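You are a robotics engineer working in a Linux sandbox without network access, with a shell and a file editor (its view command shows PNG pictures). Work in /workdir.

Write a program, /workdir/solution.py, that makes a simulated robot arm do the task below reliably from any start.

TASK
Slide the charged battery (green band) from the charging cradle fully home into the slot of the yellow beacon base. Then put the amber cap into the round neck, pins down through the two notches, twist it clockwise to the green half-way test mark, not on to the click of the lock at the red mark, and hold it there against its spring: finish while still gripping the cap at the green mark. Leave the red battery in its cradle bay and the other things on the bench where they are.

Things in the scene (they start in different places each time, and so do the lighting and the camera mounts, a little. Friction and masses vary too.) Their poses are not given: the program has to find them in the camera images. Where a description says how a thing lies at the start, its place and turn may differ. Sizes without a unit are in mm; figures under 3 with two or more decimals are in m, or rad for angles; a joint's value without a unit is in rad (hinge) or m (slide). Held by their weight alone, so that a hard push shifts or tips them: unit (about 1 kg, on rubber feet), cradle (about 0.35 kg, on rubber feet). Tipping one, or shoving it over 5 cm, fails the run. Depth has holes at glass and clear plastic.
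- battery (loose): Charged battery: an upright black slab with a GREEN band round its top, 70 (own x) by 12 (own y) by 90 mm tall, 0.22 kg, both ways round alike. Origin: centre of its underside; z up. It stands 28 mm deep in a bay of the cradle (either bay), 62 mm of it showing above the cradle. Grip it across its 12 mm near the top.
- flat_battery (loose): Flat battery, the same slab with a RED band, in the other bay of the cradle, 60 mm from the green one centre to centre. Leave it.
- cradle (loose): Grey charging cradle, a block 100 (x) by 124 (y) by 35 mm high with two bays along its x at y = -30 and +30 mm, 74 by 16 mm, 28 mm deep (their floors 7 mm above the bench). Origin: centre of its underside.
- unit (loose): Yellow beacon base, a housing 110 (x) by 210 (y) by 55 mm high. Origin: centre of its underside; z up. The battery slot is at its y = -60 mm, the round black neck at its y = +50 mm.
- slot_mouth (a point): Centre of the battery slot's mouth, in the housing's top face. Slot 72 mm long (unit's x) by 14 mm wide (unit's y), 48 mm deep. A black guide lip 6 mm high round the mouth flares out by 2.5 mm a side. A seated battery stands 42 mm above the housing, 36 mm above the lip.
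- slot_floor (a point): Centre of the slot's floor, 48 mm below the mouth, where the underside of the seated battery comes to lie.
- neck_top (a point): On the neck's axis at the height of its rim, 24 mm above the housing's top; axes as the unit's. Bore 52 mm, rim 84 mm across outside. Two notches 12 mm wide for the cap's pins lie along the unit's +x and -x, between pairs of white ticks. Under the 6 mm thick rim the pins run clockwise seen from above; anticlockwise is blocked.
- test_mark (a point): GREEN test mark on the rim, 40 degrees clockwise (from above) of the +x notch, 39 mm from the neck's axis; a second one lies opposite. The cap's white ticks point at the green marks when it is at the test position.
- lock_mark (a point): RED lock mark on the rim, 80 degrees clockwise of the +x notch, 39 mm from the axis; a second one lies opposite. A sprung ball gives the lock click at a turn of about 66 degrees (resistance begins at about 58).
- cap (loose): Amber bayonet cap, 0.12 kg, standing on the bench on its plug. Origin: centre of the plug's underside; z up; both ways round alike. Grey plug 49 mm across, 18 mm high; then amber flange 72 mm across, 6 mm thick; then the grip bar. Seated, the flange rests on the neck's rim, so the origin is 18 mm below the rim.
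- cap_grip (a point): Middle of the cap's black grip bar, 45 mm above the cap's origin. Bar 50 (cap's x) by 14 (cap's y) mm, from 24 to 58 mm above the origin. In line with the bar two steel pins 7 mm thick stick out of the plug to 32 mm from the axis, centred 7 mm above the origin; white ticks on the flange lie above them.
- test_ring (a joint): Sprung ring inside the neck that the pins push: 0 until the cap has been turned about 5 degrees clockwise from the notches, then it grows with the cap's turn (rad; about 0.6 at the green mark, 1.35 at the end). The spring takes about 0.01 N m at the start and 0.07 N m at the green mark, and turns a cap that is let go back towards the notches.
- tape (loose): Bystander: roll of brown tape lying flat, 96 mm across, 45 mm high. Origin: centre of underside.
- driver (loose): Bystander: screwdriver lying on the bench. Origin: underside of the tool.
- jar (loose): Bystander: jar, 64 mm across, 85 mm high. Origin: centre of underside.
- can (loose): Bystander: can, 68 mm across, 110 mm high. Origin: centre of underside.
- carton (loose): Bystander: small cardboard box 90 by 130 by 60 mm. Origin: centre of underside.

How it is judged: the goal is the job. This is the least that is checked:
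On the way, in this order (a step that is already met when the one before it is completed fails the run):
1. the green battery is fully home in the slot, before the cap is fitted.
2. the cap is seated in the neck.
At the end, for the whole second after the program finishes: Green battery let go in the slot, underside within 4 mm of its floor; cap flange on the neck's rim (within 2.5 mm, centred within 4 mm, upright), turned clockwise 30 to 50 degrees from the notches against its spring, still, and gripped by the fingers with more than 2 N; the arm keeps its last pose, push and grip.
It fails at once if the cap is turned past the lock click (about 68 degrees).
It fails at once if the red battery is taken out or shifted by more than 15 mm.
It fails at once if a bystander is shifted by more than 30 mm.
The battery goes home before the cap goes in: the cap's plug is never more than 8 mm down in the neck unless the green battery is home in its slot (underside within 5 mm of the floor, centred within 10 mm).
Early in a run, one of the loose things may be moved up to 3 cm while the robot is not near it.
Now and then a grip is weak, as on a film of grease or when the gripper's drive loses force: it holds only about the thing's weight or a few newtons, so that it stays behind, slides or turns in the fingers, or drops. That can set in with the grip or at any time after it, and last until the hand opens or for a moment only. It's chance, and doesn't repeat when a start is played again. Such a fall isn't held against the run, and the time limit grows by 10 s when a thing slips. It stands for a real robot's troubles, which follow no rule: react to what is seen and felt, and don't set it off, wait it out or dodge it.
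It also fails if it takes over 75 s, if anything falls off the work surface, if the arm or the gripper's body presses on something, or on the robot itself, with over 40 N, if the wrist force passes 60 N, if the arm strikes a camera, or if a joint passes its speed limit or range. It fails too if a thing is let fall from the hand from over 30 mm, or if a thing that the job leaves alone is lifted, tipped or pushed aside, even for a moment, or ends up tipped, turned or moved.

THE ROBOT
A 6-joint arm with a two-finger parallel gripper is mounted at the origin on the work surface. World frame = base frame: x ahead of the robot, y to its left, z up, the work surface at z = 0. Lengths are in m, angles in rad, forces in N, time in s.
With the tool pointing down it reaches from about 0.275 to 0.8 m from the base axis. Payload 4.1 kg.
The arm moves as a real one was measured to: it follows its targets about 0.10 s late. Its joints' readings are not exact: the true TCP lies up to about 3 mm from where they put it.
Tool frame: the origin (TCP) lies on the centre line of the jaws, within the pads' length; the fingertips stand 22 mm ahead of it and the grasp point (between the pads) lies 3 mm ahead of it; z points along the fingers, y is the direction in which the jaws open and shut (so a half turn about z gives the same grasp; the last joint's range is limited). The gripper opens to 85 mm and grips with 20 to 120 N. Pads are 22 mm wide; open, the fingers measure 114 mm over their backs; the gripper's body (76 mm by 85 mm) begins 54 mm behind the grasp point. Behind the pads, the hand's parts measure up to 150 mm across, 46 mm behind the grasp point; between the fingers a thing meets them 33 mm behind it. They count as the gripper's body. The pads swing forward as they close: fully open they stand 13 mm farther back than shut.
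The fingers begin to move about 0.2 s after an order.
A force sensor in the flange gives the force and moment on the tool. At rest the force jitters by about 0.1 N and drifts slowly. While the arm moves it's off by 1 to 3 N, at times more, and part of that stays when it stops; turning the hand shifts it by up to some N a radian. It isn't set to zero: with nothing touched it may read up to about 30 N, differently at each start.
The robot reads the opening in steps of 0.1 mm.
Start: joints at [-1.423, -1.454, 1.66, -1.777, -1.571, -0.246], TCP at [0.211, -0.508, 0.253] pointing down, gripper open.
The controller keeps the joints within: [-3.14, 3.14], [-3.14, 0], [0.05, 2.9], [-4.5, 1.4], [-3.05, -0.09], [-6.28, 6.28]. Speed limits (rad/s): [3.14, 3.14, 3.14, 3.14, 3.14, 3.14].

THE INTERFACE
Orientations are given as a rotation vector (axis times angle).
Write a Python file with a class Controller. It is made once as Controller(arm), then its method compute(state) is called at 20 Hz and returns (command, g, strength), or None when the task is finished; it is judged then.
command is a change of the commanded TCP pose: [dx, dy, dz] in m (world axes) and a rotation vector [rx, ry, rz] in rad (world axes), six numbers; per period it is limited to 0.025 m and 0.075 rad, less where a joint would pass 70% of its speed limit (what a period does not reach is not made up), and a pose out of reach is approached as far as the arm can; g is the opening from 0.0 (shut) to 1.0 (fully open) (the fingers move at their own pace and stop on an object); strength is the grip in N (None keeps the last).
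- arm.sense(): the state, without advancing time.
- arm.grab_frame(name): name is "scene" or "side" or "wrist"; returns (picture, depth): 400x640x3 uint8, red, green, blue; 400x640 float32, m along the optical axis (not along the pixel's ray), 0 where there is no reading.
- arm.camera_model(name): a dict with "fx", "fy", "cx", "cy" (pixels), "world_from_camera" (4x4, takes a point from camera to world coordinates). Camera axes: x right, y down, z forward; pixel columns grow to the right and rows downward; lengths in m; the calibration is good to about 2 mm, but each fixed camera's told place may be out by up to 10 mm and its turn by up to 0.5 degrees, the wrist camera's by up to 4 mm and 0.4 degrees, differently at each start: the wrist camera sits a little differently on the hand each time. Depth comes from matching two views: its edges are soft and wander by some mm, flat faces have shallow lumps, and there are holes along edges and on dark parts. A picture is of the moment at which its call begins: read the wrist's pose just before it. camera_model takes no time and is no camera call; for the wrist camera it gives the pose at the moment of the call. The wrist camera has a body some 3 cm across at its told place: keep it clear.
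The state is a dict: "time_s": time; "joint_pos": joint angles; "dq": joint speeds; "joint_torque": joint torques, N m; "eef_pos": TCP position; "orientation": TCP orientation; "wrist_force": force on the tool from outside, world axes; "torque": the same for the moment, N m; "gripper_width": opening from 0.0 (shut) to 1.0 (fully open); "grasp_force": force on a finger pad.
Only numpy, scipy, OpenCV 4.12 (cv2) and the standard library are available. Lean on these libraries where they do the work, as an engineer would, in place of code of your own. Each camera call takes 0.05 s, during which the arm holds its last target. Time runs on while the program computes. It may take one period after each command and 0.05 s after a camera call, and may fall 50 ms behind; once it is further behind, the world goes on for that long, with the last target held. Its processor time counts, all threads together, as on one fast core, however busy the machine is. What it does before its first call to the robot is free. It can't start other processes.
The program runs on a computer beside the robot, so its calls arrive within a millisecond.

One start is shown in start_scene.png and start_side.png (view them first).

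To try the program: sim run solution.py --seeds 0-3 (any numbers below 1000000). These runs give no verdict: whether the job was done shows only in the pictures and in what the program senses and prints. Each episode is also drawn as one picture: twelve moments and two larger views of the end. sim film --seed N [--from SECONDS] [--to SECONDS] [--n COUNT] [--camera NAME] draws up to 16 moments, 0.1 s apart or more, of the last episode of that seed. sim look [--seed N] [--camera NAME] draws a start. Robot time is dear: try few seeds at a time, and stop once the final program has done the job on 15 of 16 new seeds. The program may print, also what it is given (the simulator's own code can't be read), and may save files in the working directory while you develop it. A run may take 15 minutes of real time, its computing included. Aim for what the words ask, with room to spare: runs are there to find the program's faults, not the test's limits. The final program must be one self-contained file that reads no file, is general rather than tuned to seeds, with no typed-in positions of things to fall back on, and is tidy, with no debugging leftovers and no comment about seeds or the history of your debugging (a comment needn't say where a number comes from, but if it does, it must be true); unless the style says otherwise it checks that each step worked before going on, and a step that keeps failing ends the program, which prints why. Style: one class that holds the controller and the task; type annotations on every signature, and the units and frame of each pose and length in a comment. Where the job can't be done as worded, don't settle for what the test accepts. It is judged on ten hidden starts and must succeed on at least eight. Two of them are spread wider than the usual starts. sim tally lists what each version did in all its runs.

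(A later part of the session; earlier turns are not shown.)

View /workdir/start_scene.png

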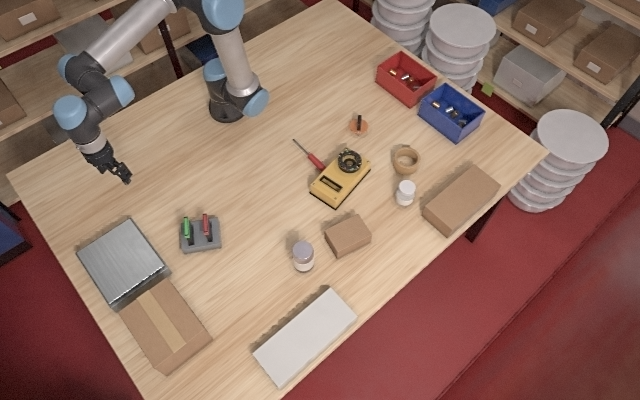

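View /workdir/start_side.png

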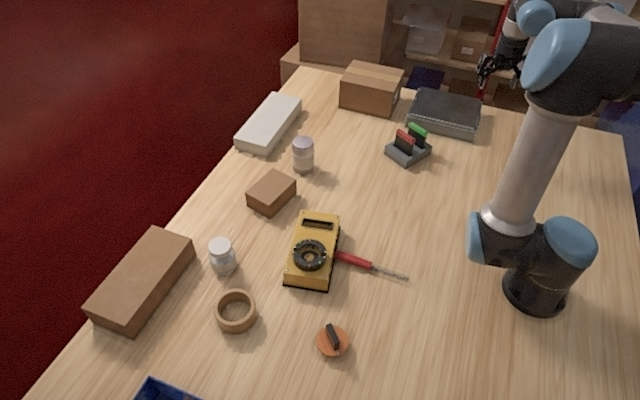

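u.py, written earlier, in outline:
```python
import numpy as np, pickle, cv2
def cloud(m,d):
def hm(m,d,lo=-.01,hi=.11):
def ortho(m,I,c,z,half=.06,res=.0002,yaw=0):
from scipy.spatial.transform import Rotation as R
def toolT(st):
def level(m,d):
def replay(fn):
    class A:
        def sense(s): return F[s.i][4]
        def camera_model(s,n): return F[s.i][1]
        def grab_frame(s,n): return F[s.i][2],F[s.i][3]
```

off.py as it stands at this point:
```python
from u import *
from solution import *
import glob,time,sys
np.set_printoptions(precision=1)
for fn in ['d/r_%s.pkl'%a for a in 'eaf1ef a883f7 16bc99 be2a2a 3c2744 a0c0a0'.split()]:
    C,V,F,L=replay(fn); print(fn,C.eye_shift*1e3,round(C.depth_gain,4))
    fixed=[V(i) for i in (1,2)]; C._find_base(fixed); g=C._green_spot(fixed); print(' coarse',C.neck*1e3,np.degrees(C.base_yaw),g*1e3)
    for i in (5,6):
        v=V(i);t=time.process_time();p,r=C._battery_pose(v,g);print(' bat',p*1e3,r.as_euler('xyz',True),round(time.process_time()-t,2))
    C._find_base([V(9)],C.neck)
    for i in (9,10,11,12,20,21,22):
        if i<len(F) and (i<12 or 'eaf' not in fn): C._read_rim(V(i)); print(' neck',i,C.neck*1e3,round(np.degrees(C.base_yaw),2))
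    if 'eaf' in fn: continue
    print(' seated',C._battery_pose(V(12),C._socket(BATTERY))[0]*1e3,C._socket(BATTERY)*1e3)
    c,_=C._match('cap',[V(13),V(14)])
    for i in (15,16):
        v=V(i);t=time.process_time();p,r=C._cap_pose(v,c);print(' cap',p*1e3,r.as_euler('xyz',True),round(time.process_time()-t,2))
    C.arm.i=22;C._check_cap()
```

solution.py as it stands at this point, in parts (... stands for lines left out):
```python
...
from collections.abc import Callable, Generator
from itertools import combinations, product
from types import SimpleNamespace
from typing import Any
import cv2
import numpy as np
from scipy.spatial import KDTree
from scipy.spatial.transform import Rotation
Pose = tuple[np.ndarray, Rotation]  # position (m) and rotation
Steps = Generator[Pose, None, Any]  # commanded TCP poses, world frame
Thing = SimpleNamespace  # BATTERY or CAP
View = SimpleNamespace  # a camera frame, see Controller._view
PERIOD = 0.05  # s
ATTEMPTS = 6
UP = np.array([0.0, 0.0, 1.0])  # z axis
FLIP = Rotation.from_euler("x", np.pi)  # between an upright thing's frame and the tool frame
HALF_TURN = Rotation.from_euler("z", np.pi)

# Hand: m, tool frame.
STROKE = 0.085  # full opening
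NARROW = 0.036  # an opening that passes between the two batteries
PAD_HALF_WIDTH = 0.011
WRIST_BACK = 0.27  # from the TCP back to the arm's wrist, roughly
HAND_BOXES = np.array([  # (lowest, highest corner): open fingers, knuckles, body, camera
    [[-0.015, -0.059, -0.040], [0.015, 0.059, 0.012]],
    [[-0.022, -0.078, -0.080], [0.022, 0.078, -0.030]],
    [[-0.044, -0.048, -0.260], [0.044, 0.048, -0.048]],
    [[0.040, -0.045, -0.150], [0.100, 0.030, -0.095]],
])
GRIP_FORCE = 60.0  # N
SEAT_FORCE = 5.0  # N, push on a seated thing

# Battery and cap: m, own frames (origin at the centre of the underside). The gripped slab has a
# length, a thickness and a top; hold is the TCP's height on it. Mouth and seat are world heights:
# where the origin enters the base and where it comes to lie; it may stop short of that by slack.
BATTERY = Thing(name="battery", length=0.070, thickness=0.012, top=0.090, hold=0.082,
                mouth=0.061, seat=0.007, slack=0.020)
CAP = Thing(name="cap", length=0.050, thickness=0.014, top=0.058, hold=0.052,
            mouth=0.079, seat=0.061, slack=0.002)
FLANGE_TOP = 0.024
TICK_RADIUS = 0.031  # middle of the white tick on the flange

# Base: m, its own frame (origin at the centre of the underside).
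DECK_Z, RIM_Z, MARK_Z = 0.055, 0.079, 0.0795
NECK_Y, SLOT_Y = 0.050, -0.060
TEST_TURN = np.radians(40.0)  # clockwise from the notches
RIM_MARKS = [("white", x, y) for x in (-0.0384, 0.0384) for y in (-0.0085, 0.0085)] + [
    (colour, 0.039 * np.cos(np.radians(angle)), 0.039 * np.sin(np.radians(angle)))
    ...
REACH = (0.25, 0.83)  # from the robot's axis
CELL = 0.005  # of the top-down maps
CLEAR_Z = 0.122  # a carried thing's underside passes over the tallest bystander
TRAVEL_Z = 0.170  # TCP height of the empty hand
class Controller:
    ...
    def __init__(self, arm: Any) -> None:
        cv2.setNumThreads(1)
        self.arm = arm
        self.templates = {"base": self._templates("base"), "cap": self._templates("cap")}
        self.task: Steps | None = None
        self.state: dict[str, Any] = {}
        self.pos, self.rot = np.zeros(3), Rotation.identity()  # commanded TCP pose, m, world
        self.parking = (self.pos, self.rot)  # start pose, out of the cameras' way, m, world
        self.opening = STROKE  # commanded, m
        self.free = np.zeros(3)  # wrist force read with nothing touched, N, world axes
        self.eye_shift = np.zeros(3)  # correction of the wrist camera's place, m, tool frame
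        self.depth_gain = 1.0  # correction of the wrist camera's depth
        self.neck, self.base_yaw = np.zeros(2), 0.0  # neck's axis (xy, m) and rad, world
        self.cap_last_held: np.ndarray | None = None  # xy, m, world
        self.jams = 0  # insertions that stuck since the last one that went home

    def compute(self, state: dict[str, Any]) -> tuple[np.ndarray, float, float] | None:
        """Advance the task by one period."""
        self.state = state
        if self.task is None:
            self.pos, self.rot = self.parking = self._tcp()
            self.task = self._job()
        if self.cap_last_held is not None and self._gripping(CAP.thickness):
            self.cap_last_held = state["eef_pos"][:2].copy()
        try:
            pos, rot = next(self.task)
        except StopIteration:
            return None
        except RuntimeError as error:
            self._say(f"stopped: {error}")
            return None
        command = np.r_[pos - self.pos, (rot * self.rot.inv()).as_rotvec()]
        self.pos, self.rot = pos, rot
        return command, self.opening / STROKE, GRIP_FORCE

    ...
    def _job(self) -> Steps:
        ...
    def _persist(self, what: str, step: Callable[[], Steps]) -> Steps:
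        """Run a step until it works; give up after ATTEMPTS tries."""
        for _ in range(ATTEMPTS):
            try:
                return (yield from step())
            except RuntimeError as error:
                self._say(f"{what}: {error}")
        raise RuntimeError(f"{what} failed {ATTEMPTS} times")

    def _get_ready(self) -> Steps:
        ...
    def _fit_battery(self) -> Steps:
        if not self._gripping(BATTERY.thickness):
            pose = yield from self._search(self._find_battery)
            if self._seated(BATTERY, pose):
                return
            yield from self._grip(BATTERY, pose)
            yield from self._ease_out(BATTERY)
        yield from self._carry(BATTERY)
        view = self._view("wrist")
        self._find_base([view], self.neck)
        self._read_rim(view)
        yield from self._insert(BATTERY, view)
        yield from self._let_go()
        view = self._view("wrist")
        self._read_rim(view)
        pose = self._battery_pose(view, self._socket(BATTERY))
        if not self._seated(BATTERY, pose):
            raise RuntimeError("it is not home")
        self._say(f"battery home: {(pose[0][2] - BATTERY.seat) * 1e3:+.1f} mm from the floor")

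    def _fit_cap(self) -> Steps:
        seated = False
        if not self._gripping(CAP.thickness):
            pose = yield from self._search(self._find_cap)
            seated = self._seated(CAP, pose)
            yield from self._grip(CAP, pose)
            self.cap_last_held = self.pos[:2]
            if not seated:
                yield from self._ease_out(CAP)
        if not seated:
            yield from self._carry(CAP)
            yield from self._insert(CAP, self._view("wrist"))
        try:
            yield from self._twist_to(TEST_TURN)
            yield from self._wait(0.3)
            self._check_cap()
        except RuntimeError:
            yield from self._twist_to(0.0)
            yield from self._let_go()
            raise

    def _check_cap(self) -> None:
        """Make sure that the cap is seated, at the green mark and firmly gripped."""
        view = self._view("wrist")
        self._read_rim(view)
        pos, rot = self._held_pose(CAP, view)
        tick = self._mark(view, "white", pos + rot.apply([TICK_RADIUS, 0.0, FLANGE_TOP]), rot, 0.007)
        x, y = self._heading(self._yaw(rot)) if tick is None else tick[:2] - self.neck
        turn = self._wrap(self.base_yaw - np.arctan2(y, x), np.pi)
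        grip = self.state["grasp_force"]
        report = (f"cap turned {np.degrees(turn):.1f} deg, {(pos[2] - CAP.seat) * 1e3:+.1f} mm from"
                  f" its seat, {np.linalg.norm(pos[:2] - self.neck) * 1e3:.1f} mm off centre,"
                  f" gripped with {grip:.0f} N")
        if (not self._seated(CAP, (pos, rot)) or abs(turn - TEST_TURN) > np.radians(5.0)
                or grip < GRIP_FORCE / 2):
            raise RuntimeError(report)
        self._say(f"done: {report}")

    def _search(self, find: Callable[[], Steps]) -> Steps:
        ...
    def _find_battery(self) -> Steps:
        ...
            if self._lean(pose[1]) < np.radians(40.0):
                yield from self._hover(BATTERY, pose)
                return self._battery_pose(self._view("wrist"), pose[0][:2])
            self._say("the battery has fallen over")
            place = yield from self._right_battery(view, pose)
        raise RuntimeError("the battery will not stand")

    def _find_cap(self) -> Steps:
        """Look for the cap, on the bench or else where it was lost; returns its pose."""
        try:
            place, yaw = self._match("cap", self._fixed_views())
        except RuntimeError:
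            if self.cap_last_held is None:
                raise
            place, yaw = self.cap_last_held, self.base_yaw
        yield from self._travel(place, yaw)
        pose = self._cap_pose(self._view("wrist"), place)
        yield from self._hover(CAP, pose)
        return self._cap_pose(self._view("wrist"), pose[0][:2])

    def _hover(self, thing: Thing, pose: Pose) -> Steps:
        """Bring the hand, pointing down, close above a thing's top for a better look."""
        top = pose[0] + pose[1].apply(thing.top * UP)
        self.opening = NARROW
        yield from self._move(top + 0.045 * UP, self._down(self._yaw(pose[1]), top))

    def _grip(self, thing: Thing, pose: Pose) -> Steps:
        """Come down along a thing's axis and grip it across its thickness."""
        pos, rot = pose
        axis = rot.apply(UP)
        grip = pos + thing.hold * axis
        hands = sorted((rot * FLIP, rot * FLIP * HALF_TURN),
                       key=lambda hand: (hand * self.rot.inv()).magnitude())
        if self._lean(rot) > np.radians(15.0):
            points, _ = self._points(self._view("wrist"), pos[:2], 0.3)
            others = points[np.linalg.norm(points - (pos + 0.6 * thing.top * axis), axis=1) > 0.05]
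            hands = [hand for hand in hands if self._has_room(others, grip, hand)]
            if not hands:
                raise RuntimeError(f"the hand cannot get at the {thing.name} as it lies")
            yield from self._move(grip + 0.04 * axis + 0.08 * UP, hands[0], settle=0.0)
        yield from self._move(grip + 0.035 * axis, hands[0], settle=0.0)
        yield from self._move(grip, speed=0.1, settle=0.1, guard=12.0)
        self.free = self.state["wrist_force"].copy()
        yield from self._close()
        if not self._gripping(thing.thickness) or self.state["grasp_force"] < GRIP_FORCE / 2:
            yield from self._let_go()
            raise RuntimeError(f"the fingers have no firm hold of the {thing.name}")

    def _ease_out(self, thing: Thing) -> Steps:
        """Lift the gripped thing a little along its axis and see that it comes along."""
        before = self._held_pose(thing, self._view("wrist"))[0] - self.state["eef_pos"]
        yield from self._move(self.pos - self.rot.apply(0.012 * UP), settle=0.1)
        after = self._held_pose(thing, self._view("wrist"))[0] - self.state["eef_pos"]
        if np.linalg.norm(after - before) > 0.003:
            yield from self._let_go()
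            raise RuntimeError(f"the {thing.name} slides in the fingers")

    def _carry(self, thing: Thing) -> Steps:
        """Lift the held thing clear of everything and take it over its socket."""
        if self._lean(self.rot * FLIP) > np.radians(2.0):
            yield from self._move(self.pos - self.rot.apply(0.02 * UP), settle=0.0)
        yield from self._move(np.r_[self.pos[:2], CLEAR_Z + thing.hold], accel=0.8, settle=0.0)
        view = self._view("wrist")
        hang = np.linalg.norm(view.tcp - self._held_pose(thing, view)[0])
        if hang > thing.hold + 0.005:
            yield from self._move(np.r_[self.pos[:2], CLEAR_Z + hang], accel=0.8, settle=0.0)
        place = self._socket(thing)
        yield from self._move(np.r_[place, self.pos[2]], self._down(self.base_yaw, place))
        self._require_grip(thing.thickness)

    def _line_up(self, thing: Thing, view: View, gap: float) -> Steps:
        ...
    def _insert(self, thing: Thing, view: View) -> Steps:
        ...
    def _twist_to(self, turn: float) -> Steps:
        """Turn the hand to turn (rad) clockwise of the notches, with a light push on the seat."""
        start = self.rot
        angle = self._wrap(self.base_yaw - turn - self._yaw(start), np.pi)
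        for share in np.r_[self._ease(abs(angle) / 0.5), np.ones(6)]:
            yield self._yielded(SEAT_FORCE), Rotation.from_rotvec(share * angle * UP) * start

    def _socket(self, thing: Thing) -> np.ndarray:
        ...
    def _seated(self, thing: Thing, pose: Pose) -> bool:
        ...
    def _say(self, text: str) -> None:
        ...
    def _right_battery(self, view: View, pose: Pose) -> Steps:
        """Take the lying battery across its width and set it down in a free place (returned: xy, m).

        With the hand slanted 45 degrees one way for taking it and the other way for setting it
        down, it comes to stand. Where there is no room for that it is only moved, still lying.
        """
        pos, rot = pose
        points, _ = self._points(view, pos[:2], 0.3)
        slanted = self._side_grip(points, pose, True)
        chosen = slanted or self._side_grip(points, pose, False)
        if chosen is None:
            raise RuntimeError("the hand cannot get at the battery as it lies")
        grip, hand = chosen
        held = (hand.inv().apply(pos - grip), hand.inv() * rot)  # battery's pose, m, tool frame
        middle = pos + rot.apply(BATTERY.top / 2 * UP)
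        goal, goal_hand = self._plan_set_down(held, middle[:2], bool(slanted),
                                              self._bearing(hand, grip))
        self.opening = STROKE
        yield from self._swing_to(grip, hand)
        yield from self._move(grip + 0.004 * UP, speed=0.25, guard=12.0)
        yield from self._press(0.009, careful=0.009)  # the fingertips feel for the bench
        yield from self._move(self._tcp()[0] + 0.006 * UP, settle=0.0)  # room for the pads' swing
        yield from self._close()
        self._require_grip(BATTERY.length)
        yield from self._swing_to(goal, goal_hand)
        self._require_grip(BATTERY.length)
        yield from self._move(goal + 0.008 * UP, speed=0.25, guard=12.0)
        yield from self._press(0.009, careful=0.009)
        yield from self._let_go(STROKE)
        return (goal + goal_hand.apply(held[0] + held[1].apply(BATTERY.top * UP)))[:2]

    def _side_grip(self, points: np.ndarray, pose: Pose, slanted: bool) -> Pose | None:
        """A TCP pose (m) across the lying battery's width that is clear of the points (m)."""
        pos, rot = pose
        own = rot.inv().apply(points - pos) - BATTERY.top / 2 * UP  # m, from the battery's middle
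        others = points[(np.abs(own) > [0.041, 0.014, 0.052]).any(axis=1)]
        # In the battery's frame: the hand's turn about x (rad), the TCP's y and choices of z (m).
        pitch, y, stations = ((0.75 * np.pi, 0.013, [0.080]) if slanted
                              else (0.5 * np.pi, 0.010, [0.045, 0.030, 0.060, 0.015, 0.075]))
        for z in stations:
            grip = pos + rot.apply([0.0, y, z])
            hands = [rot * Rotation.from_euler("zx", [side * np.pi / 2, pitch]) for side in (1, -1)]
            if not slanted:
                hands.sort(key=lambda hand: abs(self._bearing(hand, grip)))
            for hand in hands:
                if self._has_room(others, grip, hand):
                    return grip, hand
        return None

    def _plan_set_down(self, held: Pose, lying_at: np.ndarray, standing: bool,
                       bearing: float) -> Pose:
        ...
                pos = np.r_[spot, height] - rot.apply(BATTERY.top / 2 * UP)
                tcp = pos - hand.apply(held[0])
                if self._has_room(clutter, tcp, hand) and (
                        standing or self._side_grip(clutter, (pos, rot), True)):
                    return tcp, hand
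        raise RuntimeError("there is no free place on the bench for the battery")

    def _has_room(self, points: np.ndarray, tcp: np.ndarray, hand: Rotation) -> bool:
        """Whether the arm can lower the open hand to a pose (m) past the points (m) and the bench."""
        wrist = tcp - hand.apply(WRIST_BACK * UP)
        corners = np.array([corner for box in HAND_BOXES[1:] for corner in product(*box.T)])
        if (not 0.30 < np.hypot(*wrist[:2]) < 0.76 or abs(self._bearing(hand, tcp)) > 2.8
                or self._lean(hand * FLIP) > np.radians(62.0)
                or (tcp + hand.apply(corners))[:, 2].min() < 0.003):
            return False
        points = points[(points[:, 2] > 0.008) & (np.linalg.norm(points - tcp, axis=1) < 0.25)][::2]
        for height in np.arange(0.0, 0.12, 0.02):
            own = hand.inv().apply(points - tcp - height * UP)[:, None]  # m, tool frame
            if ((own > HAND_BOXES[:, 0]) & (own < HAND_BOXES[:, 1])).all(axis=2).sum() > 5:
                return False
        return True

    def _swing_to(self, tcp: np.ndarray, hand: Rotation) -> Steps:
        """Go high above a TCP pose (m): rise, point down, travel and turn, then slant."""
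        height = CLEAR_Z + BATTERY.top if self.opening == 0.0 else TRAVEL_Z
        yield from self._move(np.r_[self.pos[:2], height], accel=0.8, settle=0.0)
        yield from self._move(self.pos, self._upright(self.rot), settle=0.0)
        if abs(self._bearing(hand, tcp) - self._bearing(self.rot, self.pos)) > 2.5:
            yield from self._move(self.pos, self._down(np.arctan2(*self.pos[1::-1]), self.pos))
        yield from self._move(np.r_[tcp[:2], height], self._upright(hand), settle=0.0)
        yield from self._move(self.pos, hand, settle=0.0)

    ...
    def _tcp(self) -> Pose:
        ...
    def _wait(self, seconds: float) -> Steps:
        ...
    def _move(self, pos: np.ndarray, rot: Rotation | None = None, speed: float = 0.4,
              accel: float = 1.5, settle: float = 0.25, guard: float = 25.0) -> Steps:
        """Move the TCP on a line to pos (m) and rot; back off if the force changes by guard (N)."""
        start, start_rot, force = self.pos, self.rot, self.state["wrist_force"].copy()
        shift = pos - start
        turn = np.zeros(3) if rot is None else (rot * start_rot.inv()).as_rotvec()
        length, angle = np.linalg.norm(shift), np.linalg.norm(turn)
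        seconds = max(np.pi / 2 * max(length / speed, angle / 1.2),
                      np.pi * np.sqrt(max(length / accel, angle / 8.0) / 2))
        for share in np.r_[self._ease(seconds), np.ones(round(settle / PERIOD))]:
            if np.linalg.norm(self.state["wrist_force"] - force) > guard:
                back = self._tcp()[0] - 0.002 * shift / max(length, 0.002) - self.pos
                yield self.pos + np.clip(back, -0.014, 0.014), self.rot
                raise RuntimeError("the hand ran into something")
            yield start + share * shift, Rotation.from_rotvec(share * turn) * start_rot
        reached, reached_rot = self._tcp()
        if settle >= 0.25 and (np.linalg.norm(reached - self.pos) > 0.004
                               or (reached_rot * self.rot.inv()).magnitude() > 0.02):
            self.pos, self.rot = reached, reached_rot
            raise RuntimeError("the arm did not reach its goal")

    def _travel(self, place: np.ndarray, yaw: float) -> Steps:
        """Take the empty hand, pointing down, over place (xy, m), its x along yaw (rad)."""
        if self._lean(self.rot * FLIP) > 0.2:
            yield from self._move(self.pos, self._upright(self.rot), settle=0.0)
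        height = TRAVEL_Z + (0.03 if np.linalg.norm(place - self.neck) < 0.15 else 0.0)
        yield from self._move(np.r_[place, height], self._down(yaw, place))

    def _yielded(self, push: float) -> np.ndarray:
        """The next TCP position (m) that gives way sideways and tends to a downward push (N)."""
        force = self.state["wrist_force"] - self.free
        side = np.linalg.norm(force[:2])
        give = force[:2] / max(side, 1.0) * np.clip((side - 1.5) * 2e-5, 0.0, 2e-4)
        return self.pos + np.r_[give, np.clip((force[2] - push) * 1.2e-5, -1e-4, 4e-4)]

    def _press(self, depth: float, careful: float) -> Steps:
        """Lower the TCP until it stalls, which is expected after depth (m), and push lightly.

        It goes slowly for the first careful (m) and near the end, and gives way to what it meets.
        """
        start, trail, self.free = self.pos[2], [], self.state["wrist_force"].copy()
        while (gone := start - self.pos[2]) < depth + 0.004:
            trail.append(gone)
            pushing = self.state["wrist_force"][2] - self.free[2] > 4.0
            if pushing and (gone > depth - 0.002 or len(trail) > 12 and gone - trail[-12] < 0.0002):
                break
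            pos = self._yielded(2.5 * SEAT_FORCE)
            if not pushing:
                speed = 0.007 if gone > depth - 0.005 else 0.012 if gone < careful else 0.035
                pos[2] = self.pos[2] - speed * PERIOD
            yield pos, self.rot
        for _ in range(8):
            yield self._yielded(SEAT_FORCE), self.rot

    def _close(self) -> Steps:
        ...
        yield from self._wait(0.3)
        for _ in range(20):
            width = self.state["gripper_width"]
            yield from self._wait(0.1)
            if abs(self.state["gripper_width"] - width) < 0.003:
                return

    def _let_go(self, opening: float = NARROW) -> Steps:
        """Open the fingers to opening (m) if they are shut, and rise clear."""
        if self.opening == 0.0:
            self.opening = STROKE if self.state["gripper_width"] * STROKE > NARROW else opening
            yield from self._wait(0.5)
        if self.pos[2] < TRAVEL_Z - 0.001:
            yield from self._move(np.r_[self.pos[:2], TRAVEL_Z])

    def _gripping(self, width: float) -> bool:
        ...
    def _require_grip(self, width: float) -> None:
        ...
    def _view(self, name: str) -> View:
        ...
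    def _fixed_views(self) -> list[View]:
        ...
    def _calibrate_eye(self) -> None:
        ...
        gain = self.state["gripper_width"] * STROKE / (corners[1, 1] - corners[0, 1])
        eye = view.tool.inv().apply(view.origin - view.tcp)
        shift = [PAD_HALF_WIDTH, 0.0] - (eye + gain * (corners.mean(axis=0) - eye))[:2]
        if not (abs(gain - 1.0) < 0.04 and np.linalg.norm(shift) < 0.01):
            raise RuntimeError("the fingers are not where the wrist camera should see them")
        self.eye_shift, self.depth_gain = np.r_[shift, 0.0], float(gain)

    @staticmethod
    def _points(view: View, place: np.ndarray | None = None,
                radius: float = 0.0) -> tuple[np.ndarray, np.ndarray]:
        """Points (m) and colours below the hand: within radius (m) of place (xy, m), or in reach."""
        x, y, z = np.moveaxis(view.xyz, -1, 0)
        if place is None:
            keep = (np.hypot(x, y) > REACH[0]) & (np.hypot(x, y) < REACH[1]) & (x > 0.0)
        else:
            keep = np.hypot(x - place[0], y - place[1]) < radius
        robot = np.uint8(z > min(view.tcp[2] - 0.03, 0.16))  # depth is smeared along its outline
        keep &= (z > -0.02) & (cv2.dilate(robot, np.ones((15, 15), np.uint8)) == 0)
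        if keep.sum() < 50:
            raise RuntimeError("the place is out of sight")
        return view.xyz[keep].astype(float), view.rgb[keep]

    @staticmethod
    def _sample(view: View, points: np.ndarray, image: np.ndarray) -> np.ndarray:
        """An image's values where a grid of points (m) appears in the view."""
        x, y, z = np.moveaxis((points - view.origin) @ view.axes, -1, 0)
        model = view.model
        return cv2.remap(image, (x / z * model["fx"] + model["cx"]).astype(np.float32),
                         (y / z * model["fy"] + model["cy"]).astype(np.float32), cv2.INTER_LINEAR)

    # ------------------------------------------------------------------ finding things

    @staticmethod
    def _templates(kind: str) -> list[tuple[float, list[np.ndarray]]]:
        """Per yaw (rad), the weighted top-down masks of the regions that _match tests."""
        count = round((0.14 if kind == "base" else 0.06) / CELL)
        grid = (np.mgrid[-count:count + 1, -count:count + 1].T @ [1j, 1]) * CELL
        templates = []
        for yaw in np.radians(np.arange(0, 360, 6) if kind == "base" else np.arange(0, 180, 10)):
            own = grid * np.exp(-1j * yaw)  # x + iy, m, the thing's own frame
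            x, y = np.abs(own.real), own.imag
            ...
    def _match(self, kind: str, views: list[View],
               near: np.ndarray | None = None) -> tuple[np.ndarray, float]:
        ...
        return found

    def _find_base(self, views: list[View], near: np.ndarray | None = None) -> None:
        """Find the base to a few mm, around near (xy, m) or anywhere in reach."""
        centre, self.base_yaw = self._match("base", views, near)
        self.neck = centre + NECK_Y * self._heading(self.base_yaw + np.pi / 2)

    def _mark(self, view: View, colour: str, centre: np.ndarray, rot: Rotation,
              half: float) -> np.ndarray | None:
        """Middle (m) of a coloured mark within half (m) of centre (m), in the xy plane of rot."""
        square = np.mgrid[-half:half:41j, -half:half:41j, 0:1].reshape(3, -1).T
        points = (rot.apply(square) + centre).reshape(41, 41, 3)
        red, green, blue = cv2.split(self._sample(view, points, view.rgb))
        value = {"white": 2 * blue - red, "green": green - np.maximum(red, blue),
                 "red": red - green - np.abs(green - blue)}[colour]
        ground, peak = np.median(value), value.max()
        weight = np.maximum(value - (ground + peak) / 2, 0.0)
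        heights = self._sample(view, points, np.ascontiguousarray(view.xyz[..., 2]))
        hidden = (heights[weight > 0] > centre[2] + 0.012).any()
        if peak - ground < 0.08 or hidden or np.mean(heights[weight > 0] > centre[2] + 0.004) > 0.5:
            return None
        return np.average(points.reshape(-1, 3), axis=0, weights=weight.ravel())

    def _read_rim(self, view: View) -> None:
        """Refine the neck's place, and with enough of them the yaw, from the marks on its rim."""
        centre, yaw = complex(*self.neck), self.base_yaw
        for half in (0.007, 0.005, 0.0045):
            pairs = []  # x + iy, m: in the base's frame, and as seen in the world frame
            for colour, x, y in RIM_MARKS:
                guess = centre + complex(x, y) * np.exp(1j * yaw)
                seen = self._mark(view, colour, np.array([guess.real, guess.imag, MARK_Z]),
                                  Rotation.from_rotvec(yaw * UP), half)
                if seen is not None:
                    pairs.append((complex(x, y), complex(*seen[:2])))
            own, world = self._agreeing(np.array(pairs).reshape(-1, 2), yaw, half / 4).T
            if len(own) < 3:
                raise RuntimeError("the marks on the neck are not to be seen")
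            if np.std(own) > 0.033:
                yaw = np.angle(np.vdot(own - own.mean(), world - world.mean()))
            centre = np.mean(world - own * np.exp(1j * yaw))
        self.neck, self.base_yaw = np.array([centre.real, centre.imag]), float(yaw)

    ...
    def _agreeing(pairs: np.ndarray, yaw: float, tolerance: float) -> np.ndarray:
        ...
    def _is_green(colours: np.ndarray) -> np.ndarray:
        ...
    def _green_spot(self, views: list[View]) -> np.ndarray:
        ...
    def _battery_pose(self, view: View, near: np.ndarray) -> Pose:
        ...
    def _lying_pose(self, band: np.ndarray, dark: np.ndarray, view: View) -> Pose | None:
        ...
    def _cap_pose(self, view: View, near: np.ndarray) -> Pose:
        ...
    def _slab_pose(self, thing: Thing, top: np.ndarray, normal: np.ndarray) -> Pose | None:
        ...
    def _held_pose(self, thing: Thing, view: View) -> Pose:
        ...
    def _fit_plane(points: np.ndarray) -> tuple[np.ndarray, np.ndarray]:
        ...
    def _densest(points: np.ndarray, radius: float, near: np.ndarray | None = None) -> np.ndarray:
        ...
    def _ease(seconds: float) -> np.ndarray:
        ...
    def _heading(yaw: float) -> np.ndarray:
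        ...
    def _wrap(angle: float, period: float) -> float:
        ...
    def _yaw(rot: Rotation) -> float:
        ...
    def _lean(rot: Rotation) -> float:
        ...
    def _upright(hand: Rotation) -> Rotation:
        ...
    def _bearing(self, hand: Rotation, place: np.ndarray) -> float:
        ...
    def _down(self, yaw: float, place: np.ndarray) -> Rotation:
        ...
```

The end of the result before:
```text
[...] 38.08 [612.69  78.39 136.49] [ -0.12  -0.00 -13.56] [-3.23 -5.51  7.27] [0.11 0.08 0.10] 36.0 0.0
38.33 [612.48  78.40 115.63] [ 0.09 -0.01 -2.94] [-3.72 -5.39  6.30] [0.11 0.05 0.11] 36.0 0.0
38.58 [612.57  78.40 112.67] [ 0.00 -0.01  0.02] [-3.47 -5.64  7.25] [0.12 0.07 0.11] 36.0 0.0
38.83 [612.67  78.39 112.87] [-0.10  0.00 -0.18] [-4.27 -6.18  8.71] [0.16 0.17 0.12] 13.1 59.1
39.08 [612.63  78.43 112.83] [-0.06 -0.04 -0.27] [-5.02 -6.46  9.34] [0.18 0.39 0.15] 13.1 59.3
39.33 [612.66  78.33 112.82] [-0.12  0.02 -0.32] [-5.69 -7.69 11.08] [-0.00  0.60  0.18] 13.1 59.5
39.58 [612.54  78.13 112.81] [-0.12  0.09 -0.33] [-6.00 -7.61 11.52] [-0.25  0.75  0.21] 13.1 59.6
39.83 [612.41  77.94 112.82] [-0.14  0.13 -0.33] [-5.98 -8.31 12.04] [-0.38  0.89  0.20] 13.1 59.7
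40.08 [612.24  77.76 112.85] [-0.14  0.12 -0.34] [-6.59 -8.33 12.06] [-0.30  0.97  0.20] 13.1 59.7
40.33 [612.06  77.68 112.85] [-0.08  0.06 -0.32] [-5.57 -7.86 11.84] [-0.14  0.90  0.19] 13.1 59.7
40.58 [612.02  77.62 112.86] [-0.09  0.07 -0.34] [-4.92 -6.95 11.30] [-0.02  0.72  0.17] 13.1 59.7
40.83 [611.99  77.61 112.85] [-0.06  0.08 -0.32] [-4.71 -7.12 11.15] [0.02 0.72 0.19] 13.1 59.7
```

```bash
cd /workdir; python3 - <<'E'
s=open('solution.py').read()
def rep(a,b,n=1):
    global s
    assert s.count(a)>=1,a
    s=s.replace(a,b)
rep("""HAND_BOXES = np.array([  # (lowest, highest corner): open fingers, knuckles, body, camera
""","""HAND_BOXES = np.array([  # (lowest, highest corner) when fully open: fingers, knuckles, body, camera
""")
rep("""GRIP_FORCE = 60.0  # N
""","""GRIP_FORCE = 60.0  # N
FIRM = 0.8 * GRIP_FORCE  # N, a pad force below this is a weak grip
""")
rep("""# length, a thickness and a top; hold is the TCP's height on it. Mouth and seat are world heights:
# where the origin enters the base and where it comes to lie; it may stop short of that by slack.
BATTERY = Thing(name="battery", length=0.070, thickness=0.012, top=0.090, hold=0.082,
                mouth=0.061, seat=0.007, slack=0.020)
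CAP = Thing(name="cap", length=0.050, thickness=0.014, top=0.058, hold=0.052,
            mouth=0.079, seat=0.061, slack=0.002)""","""# length, a thickness and a top; hold is the TCP's height on it; size is the whole thing's. Mouth
# and seat are world heights: where the origin enters the base and where it comes to lie. It may
# stop short of its seat by slack (a battery then sinks home when it is let go).
BATTERY = Thing(name="battery", length=0.070, thickness=0.012, top=0.090, hold=0.082,
                size=np.array([0.070, 0.012, 0.090]), mouth=0.061, seat=0.007, slack=0.020)
CAP = Thing(name="cap", length=0.050, thickness=0.014, top=0.058, hold=0.052,
            size=np.array([0.072, 0.072, 0.058]), mouth=0.079, seat=0.061, slack=0.0015)""")
rep("""        self.free = np.zeros(3)  # wrist force read with nothing touched, N, world axes
""","""        self.free = np.zeros(6)  # wrist force (N) and moment (N m) with nothing touched, world axes
""")
rep("""            except RuntimeError as error:
                self._say(f"{what}: {error}")""","""            except (RuntimeError, ValueError) as error:
                self._say(f"{what}: {error}")""")
rep("""        self._find_base([view], self.neck)
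        self._read_rim(view)
        yield from self._insert(BATTERY""","""        self._find_base_anew(view)
        yield from self._insert(BATTERY""")
rep("""        view = self._view("wrist")
        self._read_rim(view)
        yield from self._line_up(thing, view, 0.004)""","""        view = self._view("wrist")
        try:
            self._read_rim(view)
        except RuntimeError:
            self._find_base_anew(view)
        yield from self._line_up(thing, view, 0.004)""")
rep("""    def _mark(self, view""",'''    def _find_base_anew(self, view: View) -> None:
        """Measure the base in a wrist view, allowing for its having been moved."""
        self._find_base([view], (self.neck + self._socket(BATTERY)) / 2)
        self._read_rim(view)

    def _mark(self, view''')
rep("""            if np.std(own) > 0.033:
                yaw = np.angle(np.vdot(own - own.mean(), world - world.mean()))
""","""            change = np.angle(np.vdot(own - own.mean(), world - world.mean()) * np.exp(-1j * yaw))
            if np.std(own) > 0.033 or abs(change) > 0.035:  # bunched marks give only a rough yaw
                yaw += change
""")
rep("or grip < GRIP_FORCE / 2):","or grip < GRIP_FORCE / 4):")
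a=s.index("    def _find_cap("); b=s.index("    def _hover(")
s=s[:a]+'''    def _find_cap(self) -> Steps:
        """Look for the cap, standing on the bench or else where it was lost; returns its pose."""
        try:
            return (yield from self._inspect_cap(*self._match("cap", self._fixed_views())))
        except RuntimeError:
            if self.cap_last_held is None:
                raise
        yield from self._let_go()
        return (yield from self._inspect_cap(self.cap_last_held, self.base_yaw))

    def _inspect_cap(self, place: np.ndarray, yaw: float) -> Steps:
        """Measure the cap near place (xy, m) and yaw (rad) from close by; returns its pose."""
        yield from self._travel(place, yaw)
        pose = self._cap_pose(self._view("wrist"), place)
        yield from self._hover(CAP, pose)
        return self._cap_pose(self._view("wrist"), pose[0][:2])

'''+s[b:]
a=s.index("        if self._lean(rot) > np.radians(15.0):"); b=s.index("        place = self._socket(thing)\n")
s=s[:a]+'''        if self._lean(rot) > np.radians(15.0):
            yield from self._let_go()
            others = self._without(self._points(self._view("wrist"), pos[:2], 0.3)[0], thing, pose)
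            hands = [hand for hand in hands if self._has_room(others, grip, hand, NARROW)]
            if not hands:
                raise RuntimeError(f"the hand cannot get at the {thing.name} as it lies")
            yield from self._swing_to(grip + 0.035 * axis, hands[0])
        yield from self._move(grip + 0.035 * axis, hands[0], settle=0.0)
        yield from self._move(grip, speed=0.1, settle=0.1, guard=12.0)
        self._tare()
        yield from self._close()
        if not self._gripping(thing.thickness) or self.state["grasp_force"] < FIRM:
            yield from self._let_go()
            raise RuntimeError(f"the fingers have no firm hold of the {thing.name}")

    def _ease_out(self, thing: Thing) -> Steps:
        """Lift the gripped thing a little; put it back unless it comes along, firmly held."""
        before = self._held_pose(thing, self._view("wrist"))[0]
        yield from self._move(self.pos + 0.012 * UP, settle=0.15)
        risen = self._held_pose(thing, self._view("wrist"))[0] - before
        if np.linalg.norm(risen - 0.012 * UP) > 0.003 or self.state["grasp_force"] < FIRM:
            yield from self._move(self.pos - np.clip(risen[2] - 0.002, 0.0, 0.010) * UP, settle=0.0)
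            yield from self._let_go()
            raise RuntimeError(f"the grip on the {thing.name} is weak")

    def _carry(self, thing: Thing) -> Steps:
        """Lift the held thing clear of everything and take it over its socket."""
        yield from self._move(np.r_[self.pos[:2], CLEAR_Z + thing.hold], accel=0.8, settle=0.0)
        view = self._view("wrist")
        hang = np.linalg.norm(view.tcp - self._held_pose(thing, view)[0])
        if hang > thing.hold + 0.005:
            yield from self._move(np.r_[self.pos[:2], CLEAR_Z + hang], accel=0.8, settle=0.0)
        if self._lean(self.rot * FLIP) > 0.3:
            yield from self._move(self.pos, self._upright(self.rot), settle=0.0)
'''+s[b:]
rep("""            yield self._yielded(SEAT_FORCE), Rotation.from_rotvec(share""","""            if self._load()[5] * np.sign(angle) < -0.5:
                raise RuntimeError("the cap will not turn")
            yield self._yielded(SEAT_FORCE), Rotation.from_rotvec(share""")
rep("""        own = rot.inv().apply(points - pos) - BATTERY.top / 2 * UP  # m, from the battery's middle
        others = points[(np.abs(own) > [0.041, 0.014, 0.052]).any(axis=1)]
""","""        others = self._without(points, BATTERY, pose)
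""")
rep('''    def _has_room(self, points: np.ndarray, tcp: np.ndarray, hand: Rotation) -> bool:
        """Whether the arm can lower the open hand to a pose (m) past the points (m) and the bench."""
        wrist = tcp - hand.apply(WRIST_BACK * UP)
        corners = np.array([corner for box in HAND_BOXES[1:] for corner in product(*box.T)])
''','''    @staticmethod
    def _without(points: np.ndarray, thing: Thing, pose: Pose) -> np.ndarray:
        """The points (m) that do not belong to a thing at that pose."""
        own = pose[1].inv().apply(points - pose[0]) - thing.top / 2 * UP  # m, from its middle
        return points[(np.abs(own) > thing.size / 2 + 0.007).any(axis=1)]

    def _has_room(self, points: np.ndarray, tcp: np.ndarray, hand: Rotation,
                  opening: float = STROKE) -> bool:
        """Whether the hand, at an opening (m), can come down to a pose (m) past the points (m)."""
        boxes = HAND_BOXES.copy()
        boxes[:2, :, 1] -= (STROKE - opening) * np.array([[-0.5, 0.5], [-0.25, 0.25]])
        wrist = tcp - hand.apply(WRIST_BACK * UP)
        corners = np.array([corner for box in boxes[1:] for corner in product(*box.T)])
''')
rep("(own > HAND_BOXES[:, 0]) & (own < HAND_BOXES[:, 1])","(own > boxes[:, 0]) & (own < boxes[:, 1])")
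a=s.index('        """Move the TCP on a line'); b=s.index("        reached, reached_rot")
s=s[:a]+'''        """Move the TCP to pos (m) and rot; back off if the force changes by guard (N).

        The path is straight in polar coordinates about the robot's axis, and the hand turns along
        with it, so that it neither cuts in close to the robot nor winds up the last joint.
        """
        start, start_rot, force = self.pos, self.rot, self.state["wrist_force"].copy()
        swing = (np.arctan2(pos[1], pos[0]) - np.arctan2(start[1], start[0])) * UP
        unswing = Rotation.from_rotvec(-swing)
        shift = unswing.apply(pos) - start
        turn = (unswing * (start_rot if rot is None else rot) * start_rot.inv()).as_rotvec()
        length = np.hypot(np.linalg.norm(shift), swing[2] * max(np.hypot(*start[:2]), np.hypot(*pos[:2])))
        angle = max(np.linalg.norm(turn), np.linalg.norm(turn + swing))
        seconds = max(np.pi / 2 * max(length / speed, angle / 1.2),
                      np.pi * np.sqrt(max(length / accel, angle / 8.0) / 2))
        for share in np.r_[self._ease(seconds), np.ones(round(settle / PERIOD))]:
            if np.linalg.norm(self.state["wrist_force"] - force) > guard:
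                back = self._tcp()[0] - 0.002 * (pos - start) / max(length, 0.002) - self.pos
                yield self.pos + np.clip(back, -0.014, 0.014), self.rot
                raise RuntimeError("the hand ran into something")
            swung = Rotation.from_rotvec(share * swing)
            yield (swung.apply(start + share * shift),
                   swung * Rotation.from_rotvec(share * turn) * start_rot)
'''+s[b:]
rep("""        force = self.state["wrist_force"] - self.free
""","""        force = self._load()
""")
rep("""        start, trail, self.free = self.pos[2], [], self.state["wrist_force"].copy()
""","""        self._tare()
        start, trail = self.pos[2], []
""")
rep("""self.state["wrist_force"][2] - self.free[2] > 4.0""","self._load()[2] > 4.0")
rep("""    def _yielded(""",'''    def _tare(self) -> None:
        self.free = np.r_[self.state["wrist_force"], self.state["torque"]]

    def _load(self) -> np.ndarray:
        """Force (N) and moment (N m) on the tool since the last tare, world axes."""
        return np.r_[self.state["wrist_force"], self.state["torque"]] - self.free

    def _yielded(''')
rep('''    def _let_go(self, opening: float = NARROW) -> Steps:
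        """Open the fingers to opening (m) if they are shut, and rise clear."""''','''    def _let_go(self) -> Steps:
        """Open the fingers if they are shut, and rise clear."""''')
rep("> NARROW else opening","> NARROW else NARROW"); rep("self._let_go(STROKE)","self._let_go()")
rep("""        if abs(self._bearing(hand, tcp) - self._bearing(self.rot, self.pos)) > 2.5:
            yield from self._move(self.pos, self._down(np.arctan2(*self.pos[1::-1]), self.pos))
""","""        if abs(self._bearing(hand, tcp) - self._bearing(self.rot, self.pos)) > 3.0:
            outward = np.arctan2(self.pos[1], self.pos[0])
            yield from self._move(self.pos, self._down(outward, self.pos), settle=0.0)
""")
open('solution.py','w').write(s)
E
cat > off2.py <<'E'
from u import *
from solution import *
import glob
np.set_printoptions(precision=1)
# leaning battery
C,V,F,L=replay('d/r_4930b1.pkl')
for i in (12,13):
    v=V(i);pose=C._battery_pose(v,np.array([.62,-.3]));print(pose[0]*1e3,pose[1].as_euler('xyz',True))
v=V(12); o=C._without(C._points(v,pose[0][:2],.3)[0],BATTERY,pose)
print([C._has_room(o,pose[0]+pose[1].apply(.082*UP),h,NARROW) for h in (pose[1]*FLIP,pose[1]*FLIP*HALF_TURN)])
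# base re-find with the cap in hand, from a wrong prior
for n in 'a883f7 16bc99 be2a2a 3c2744 a0c0a0'.split():
    C,V,F,L=replay('d/r_%s.pkl'%n); C._find_base([V(1),V(2)]); C._find_base_anew(V(9)); n0,y0=C.neck.copy(),C.base_yaw
    C.neck=n0+[.02,-.02]
    try: C._find_base_anew(V(20)); print(n,(C.neck-n0)*1e3,np.degrees(C.base_yaw-y0))
    except RuntimeError as e: print(n,e)
E
python3 off2.py
```

```text
[ 603.3 -300.6   21.5] [  1.8 -24.3 167.8]
[ 603.3 -299.    21.6] [  0.8 -24.8 168.7]
[False, False]
a883f7 [-0.   0.7] -0.5525687201284194
16bc99 the base is not to be seen
be2a2a [-0.1  0.8] -0.3362848496371876
3c2744 the base is not to be seen
a0c0a0 the base is not to be seen
```

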